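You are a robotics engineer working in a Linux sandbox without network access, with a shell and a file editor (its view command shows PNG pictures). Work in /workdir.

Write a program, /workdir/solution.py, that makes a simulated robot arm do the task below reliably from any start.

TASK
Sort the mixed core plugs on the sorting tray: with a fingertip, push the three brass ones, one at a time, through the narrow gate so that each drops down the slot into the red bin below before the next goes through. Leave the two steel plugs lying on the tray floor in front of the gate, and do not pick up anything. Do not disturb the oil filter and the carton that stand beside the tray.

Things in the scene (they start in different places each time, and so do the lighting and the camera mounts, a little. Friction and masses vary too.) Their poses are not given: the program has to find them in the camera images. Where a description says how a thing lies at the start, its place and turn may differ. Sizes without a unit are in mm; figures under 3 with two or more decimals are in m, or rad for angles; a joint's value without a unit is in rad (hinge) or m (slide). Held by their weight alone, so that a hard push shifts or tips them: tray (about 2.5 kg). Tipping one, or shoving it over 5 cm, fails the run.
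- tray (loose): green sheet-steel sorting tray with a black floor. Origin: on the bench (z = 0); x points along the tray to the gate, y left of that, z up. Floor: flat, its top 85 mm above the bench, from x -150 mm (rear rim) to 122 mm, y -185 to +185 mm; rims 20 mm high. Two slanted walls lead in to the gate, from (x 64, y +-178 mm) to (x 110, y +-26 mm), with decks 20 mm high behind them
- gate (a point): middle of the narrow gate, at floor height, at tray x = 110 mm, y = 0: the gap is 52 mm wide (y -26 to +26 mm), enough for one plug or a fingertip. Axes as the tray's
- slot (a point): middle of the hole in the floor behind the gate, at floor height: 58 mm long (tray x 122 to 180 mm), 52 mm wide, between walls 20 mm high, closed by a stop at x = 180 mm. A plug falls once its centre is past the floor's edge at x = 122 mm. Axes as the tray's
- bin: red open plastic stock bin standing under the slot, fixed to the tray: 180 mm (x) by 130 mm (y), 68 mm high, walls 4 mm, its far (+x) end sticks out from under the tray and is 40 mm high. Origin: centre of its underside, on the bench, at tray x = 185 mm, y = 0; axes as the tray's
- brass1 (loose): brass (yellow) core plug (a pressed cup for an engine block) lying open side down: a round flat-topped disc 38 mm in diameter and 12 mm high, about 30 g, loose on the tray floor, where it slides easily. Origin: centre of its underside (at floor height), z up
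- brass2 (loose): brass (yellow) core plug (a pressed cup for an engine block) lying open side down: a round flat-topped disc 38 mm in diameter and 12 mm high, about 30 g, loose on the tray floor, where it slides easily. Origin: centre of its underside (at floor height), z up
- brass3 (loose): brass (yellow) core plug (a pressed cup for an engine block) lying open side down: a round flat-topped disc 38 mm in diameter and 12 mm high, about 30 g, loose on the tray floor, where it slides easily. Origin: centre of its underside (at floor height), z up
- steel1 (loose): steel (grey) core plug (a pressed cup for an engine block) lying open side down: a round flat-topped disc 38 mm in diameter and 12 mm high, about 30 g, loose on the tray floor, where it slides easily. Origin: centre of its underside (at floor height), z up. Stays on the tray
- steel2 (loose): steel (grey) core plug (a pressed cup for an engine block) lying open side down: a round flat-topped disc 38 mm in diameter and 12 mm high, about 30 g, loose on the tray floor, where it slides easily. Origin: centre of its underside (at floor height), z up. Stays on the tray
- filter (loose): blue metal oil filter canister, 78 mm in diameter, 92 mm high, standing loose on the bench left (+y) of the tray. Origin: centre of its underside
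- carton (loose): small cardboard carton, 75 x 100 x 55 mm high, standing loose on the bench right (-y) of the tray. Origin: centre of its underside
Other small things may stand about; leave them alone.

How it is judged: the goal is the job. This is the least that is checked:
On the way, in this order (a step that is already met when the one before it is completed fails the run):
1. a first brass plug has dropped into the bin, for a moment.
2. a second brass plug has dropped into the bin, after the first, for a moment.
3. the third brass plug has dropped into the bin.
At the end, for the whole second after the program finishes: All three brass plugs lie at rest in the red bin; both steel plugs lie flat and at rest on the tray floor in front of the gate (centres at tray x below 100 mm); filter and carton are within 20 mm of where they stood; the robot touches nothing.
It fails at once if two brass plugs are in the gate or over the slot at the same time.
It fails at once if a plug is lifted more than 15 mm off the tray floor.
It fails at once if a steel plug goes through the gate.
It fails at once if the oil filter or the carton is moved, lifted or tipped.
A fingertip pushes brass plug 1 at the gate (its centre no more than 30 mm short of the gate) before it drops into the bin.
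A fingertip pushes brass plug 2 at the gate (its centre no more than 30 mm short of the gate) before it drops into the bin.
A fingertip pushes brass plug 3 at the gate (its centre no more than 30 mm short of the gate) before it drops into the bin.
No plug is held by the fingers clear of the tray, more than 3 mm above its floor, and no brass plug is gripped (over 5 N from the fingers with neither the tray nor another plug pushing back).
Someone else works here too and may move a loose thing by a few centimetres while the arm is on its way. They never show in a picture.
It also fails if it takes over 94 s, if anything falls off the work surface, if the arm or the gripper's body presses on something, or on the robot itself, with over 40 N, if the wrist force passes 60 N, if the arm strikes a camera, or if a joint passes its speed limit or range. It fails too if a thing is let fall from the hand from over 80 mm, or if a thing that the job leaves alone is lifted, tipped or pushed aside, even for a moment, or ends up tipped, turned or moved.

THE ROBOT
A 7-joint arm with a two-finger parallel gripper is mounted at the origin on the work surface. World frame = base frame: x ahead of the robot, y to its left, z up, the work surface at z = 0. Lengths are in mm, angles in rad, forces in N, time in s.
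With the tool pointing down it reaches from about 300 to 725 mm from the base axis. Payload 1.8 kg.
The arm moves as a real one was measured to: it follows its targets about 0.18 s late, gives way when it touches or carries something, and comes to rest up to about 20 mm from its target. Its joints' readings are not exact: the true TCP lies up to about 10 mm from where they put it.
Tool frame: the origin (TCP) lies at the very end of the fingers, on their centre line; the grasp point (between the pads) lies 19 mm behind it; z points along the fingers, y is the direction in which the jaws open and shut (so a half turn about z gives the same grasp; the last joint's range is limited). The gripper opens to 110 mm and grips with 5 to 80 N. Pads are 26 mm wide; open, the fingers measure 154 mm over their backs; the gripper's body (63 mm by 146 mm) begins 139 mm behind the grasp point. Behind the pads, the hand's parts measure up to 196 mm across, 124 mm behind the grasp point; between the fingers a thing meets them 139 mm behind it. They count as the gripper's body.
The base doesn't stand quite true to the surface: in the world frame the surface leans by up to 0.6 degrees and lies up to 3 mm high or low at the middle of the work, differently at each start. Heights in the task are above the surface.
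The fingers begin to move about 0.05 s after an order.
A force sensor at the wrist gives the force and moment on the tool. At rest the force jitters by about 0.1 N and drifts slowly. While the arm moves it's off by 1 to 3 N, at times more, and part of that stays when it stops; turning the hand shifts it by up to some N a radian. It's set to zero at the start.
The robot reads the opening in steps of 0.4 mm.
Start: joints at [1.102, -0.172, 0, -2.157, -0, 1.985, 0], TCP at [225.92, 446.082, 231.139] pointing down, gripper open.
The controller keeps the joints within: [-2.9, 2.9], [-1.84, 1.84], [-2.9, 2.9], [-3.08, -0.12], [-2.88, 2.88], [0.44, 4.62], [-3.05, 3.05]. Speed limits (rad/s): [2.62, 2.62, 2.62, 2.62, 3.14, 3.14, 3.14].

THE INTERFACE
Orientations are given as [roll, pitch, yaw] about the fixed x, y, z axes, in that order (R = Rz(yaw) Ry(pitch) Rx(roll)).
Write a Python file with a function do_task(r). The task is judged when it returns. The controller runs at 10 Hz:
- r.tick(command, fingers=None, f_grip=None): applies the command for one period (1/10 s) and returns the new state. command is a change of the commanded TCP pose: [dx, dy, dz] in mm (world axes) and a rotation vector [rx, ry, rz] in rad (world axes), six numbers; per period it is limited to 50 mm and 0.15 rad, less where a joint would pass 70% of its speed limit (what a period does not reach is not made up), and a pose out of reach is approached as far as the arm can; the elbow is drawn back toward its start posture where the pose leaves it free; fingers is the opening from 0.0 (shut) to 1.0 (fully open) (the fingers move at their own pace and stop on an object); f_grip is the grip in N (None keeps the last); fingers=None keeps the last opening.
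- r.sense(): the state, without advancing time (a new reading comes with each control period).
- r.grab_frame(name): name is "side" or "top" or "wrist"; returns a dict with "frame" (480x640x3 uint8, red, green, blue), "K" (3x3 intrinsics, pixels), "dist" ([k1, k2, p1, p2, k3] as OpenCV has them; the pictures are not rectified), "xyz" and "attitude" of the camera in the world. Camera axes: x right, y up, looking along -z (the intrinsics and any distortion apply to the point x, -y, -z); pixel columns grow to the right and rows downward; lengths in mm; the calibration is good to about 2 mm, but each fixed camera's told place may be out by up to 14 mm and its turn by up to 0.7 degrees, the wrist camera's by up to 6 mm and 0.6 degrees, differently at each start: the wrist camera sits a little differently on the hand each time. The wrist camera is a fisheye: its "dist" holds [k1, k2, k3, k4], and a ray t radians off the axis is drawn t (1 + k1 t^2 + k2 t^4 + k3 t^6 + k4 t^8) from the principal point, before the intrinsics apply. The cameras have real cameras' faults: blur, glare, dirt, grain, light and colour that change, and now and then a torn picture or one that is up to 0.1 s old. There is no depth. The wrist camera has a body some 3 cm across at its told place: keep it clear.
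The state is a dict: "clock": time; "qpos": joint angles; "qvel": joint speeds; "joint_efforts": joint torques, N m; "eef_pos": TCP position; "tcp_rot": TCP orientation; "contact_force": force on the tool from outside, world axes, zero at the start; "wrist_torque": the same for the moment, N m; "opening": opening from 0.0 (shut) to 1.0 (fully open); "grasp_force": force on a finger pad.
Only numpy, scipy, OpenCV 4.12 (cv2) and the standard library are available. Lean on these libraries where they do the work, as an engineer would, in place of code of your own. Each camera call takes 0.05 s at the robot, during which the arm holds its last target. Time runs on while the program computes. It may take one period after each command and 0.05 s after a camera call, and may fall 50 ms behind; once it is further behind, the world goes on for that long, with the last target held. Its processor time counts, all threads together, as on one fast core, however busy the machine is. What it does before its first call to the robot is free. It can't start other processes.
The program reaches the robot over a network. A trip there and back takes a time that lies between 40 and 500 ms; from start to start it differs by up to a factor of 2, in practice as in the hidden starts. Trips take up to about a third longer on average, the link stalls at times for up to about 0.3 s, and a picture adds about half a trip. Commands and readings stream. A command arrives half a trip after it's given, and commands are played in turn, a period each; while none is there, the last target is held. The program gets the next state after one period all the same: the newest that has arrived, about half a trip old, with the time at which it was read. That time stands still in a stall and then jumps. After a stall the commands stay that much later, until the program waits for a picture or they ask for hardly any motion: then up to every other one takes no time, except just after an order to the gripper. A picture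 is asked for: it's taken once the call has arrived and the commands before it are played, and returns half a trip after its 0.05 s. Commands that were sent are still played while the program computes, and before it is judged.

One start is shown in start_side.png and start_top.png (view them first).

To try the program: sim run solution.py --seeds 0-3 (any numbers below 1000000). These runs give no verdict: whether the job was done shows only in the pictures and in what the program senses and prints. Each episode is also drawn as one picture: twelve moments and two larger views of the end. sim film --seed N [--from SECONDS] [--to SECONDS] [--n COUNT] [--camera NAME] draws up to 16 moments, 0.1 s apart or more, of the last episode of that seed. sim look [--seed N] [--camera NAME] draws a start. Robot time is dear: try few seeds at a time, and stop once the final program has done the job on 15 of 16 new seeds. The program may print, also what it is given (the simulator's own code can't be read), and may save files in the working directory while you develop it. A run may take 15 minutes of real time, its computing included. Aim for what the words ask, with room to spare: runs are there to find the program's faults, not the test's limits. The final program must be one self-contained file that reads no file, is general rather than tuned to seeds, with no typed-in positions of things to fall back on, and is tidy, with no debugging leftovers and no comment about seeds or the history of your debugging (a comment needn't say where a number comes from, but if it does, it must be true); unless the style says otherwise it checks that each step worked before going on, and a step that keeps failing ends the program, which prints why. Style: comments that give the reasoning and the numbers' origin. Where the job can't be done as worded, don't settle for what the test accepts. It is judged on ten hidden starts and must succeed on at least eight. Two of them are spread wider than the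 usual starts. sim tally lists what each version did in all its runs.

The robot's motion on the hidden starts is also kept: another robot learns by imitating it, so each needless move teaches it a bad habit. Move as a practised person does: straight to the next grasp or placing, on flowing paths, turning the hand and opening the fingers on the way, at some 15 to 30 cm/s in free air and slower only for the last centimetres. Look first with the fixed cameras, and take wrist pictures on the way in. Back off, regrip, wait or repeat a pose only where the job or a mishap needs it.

View /workdir/start_side.png

View /workdir/start_top.png

```bash
cd /workdir; ls -la; sim --help; nproc; python3 -V
```

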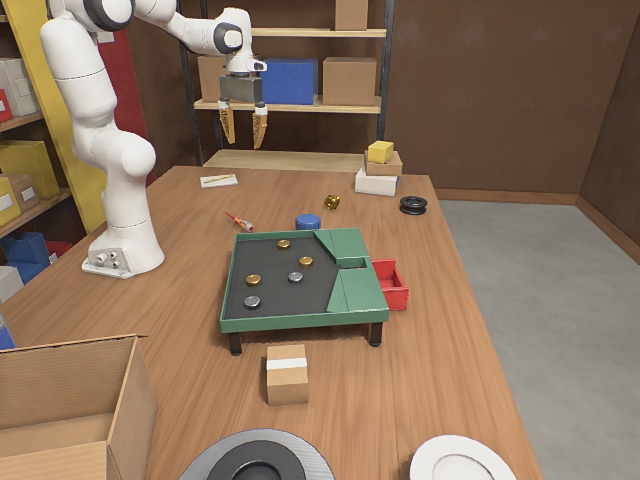

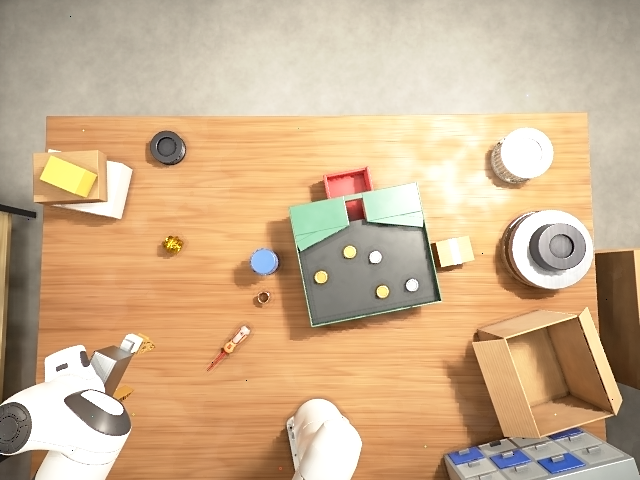

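```text
total 756
drwxr-xr-x  3 agent agent   4096 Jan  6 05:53 .
drwxr-xr-x 23 root  root    4096 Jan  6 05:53 ..
drwxr-xr-x  2 agent agent   4096 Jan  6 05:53 pics
-rw-r--r--  1 agent agent 397787 Jan  1  1970 start_side.png
-rw-r--r--  1 agent agent 357593 Jan  1  1970 start_top.png
usage: sim [-h] {run,look,film,tally} ...

positional arguments:
  {run,look,film,tally}

options:
  -h, --help            show this help message and exit
4
Python 3.13.15
```

```bash
cd /workdir; sim run --help; sim look --help; sim film --help; mkdir -p d; cat > p0.py <<'E'
import pickle, numpy as np, cv2, os, time
def do_task(r):
    s=r.sense(); print(s)
    out={'s':s}
    for n in ['top','side','wrist','top']:
        f=r.grab_frame(n); out.setdefault(n,[]).append(f)
        print(n,{k:v for k,v in f.items() if k!='frame'}, r.sense()['clock'])
    i=len(os.listdir('/workdir/d'))
    pickle.dump(out,open('/workdir/d/s%d_%d.pk'%(i,int(abs(f['xyz'][0])*1000)),'wb'))
E
sim run p0.py --seeds 0; ls d pics
```

```bash
cd /workdir; for s in 1 2 3 4 5 6; do sim look --seed $s --camera top; done; sim look --seed 1 --camera wrist; ls pics
```

```text
usage: sim run [-h] [--seeds SEEDS] [--film] program

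positional arguments:
  program

options:
  -h, --help     show this help message and exit
  --seeds SEEDS
  --film
usage: sim look [-h] [--seed SEED] [--camera CAMERA]

options:
  -h, --help       show this help message and exit
  --seed SEED
  --camera CAMERA
usage: sim film [-h] [--seed SEED] [--from START] [--to STOP] [--n N]
                [--camera CAMERA]

options:
  -h, --help       show this help message and exit
  --seed SEED
  --from START
  --to STOP
  --n N
  --camera CAMERA
seed 0: ran (1.97 s)
  peaks (forces smoothed over 0.04 s; joint_speed as a share of its limit): {'wrist_N': 0.04, 'joint_speed': 0.0}
  printed:
    {'clock': 0.0, 'qpos': array([ 1.10199868e+00, -1.68925852e-01,  2.26630817e-06, -2.15619315e+00,
            2.42369612e-07,  1.98541526e+00,  2.23159627e-06]), 'qvel': array([-1.58110938e-03, -8.15559550e-04, -1.66851006e-03, -3.21651722e-04,
            5.80988409e-04,  2.98436948e-03,  9.74681832e-05]), 'joint_efforts': array([ -0.08370115, -27.48217613,  -0.24074218,  25.21158391,
             0.73728874,   2.63849559,  -0.04685792]), 'eef_pos': array([225.95302256, 446.14951789, 230.01625988]), 'tcp_rot': array([3.14159249e+00, 1.85204144e-03, 1.10199858e+00]), 'contact_force': array([0., 0., 0.]), 'wrist_torque': array([-0.00350954, -0.0022701 , -0.00527891]), 'grasp_force': 0.0, 'opening': 1.0002533936651583}
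    top {'K': array([[400.1,   0. , 310.3],
           [  0. , 400.1, 248.2],
           [  0. ,   0. ,   1. ]]), 'dist': array([0.028, 0.   , 0.   , 0.   , 0.   ]), 'xyz': array([ 427.55522108,   14.00218488, 1218.3940036 ]), 'attitude': array([ 0.10517008,  0.00417048, -1.58382418])} 0.125
    side {'K': array([[413.08666667,   0.        , 319.5       ],
           [  0.        , 413.08666667, 239.5       ],
           [  0.        ,   0.        ,   1.        ]]), 'dist': array([-0.,  0.,  0.,  0.,  0.]), 'xyz': array([ 642.29189219, -972.29898   ,  630.87787327]), 'attitude': array([ 1.06629243, -0.00370071,  0.10216509])} 0.2667
    wrist {'K': array([[265.145,   0.   , 315.96 ],
           [  0.   , 265.475, 238.75 ],
           [  0.   ,   0.   ,   1.   ]]), 'dist': array([-1.84e-02, -1.22e-03, -1.33e-03,  4.00e-05]), 'xyz': array([238.82830933, 522.15217777, 452.08866451]), 'attitude': array([-0.22080446, -0.00059441, -0.46918036])} 0.4667
    top {'K': array([[400.1,   0. , 310.3],
           [  0. , 400.1, 248.2],
           [  0. ,   0. ,   1. ]]), 'dist': array([0.028, 0.   , 0.   , 0.   , 0.   ]), 'xyz': array([ 427.55522108,   14.00218488, 1218.3940036 ]), 'attitude': array([ 0.10517008,  0.00417048, -1.58382418])} 0.625
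1 run
d:
s0_427555.pk

pics:
```

```text
picture: /workdir/pics/look_1.png
picture: /workdir/pics/look_2.png
picture: /workdir/pics/look_3.png
picture: /workdir/pics/look_4.png
picture: /workdir/pics/look_5.png
picture: /workdir/pics/look_6.png
picture: /workdir/pics/look_7.png
look_1.png
look_2.png
look_3.png
look_4.png
look_5.png
look_6.png
look_7.png
```

```bash
cd /workdir; python3 -c "
import cv2,numpy as np,pickle,glob
im=[cv2.imread(f'pics/look_{i}.png') for i in range(1,7)];print(im[0].shape)
cv2.imwrite('m.png',np.vstack([np.hstack(im[:3]),np.hstack(im[3:])]))
d=pickle.load(open(glob.glob('d/*')[0],'rb'))
cv2.imwrite('w.png',np.hstack([d['wrist'][0]['frame'][...,::-1],cv2.resize(d['top'][0]['frame'][150:350,250:490,::-1],None,fx=2.4,fy=2.4,interpolation=cv2.INTER_CUBIC)]))
"
```

View /workdir/m.png

View /workdir/w.png

```text
(480, 640, 3)
```

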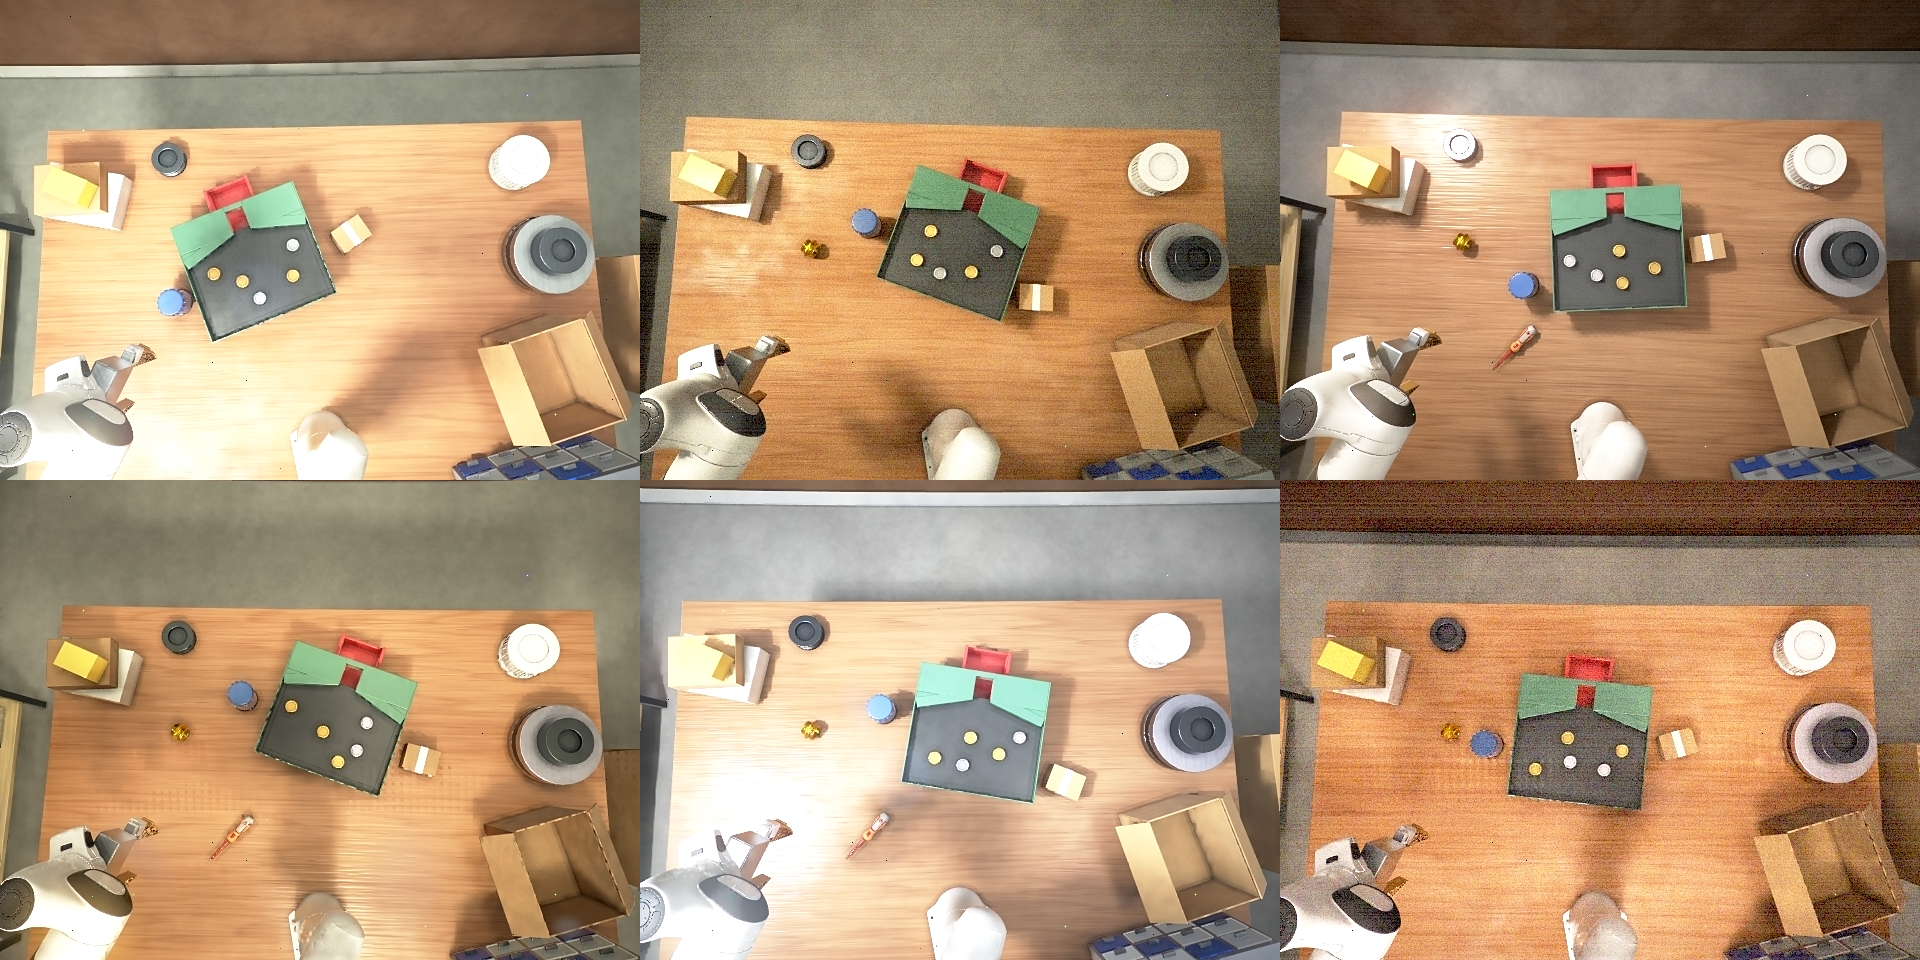

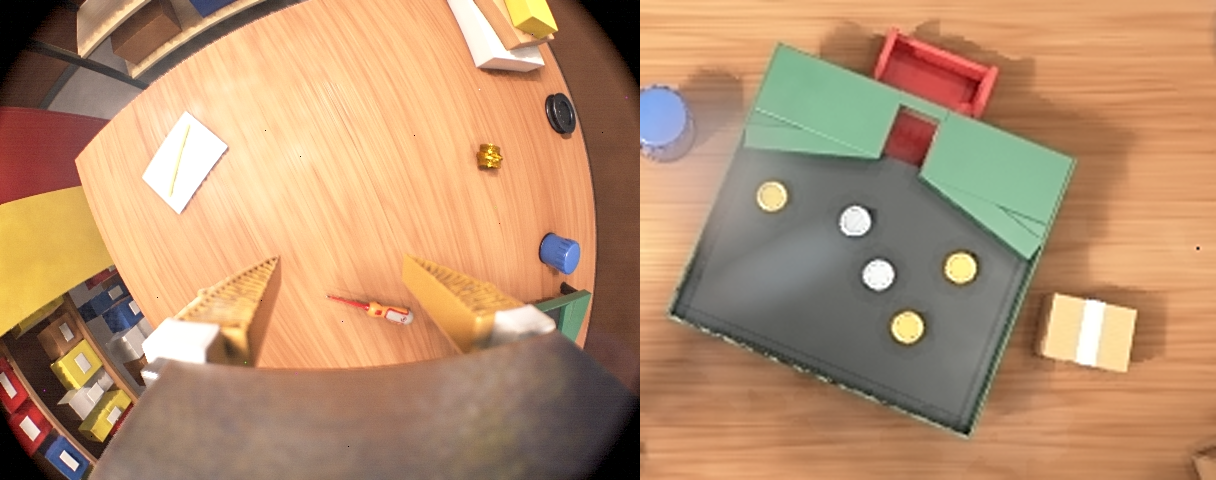

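```bash
cd /workdir; cat > lib0.py <<'E'
import numpy as np, cv2
from scipy.spatial.transform import Rotation as Rot
def camR(f): return Rot.from_euler('xyz',f['attitude']).as_matrix()@np.diag([1,-1,-1.])
def proj(f,P,R=None,t=None):
    R=camR(f) if R is None else R; t=f['xyz'] if t is None else t
    p=(P-t)@R; K=f['K'];d=f['dist']
    if len(d)==4:
        r=np.hypot(p[...,0],p[...,1])+1e-9; th=np.arctan2(r,p[...,2]);t2=th*th
        s=th*(1+t2*(d[0]+t2*(d[1]+t2*(d[2]+t2*d[3]))))/r
    else:
        r2=(p[...,0]**2+p[...,1]**2)/p[...,2]**2; s=(1+r2*(d[0]+r2*(d[1]+r2*d[4])))/p[...,2]
    return np.stack([K[0,0]*p[...,0]*s+K[0,2],K[1,1]*p[...,1]*s+K[1,2]],-1)
def rect(f,xs,ys,z,T=None):
    X,Y=np.meshgrid(xs,ys);P=np.stack([X,Y,X*0+z],-1)
    if T is not None:
        c,s=np.cos(T[2]),np.sin(T[2]);P=P@np.array([[c,s,0],[-s,c,0],[0,0,1]])+[T[0],T[1],0]
    uv=proj(f,P).astype(np.float32)
    return cv2.remap(f['frame'],uv[...,0],uv[...,1],cv2.INTER_CUBIC)
def rough(f):
    xs=np.arange(200,900,2.);ys=np.arange(-450,450,2.)
    im=cv2.GaussianBlur(rect(f,xs,ys,105),(0,0),1).astype(float)
    g=(im[...,1]-im[...,0])/(im.sum(-1)+30)>0.04
    n,l,st,ce=cv2.connectedComponentsWithStats(cv2.morphologyEx(g.astype(np.uint8),cv2.MORPH_CLOSE,np.ones((7,7))))
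    k=1+np.argmax(st[1:,4]);i,j=np.nonzero(l==k);P=np.c_[xs[j],ys[i]].astype(np.float32)
    c,wh,a=cv2.minAreaRect(P);d=P.mean(0)-c
    a=np.radians(a)+np.arange(4)*np.pi/2;a=a[np.argmax(np.cos(a)*d[0]+np.sin(a)*d[1])]
    a=(a+np.pi)%(2*np.pi)-np.pi
    print(c,wh,a)
    return np.array([c[0]-17*np.cos(a),c[1]-17*np.sin(a),a])
E
python3 -c "
from lib0 import *
import pickle,glob
d=pickle.load(open(glob.glob('d/*')[0],'rb'));f=d['top'][0];T=rough(f);print(T)
cv2.imwrite('w.png',rect(f,np.arange(-200,300,.5),np.arange(250,-250,-.5),105,T)[...,::-1])
"
```

View /workdir/w.png

```text
(638.4655151367188, -122.91380310058594) (372.1224365234375, 141.28575134277344) -0.40489183211743374
[ 6.22840050e+02 -1.16217174e+02 -4.04891832e-01]
```

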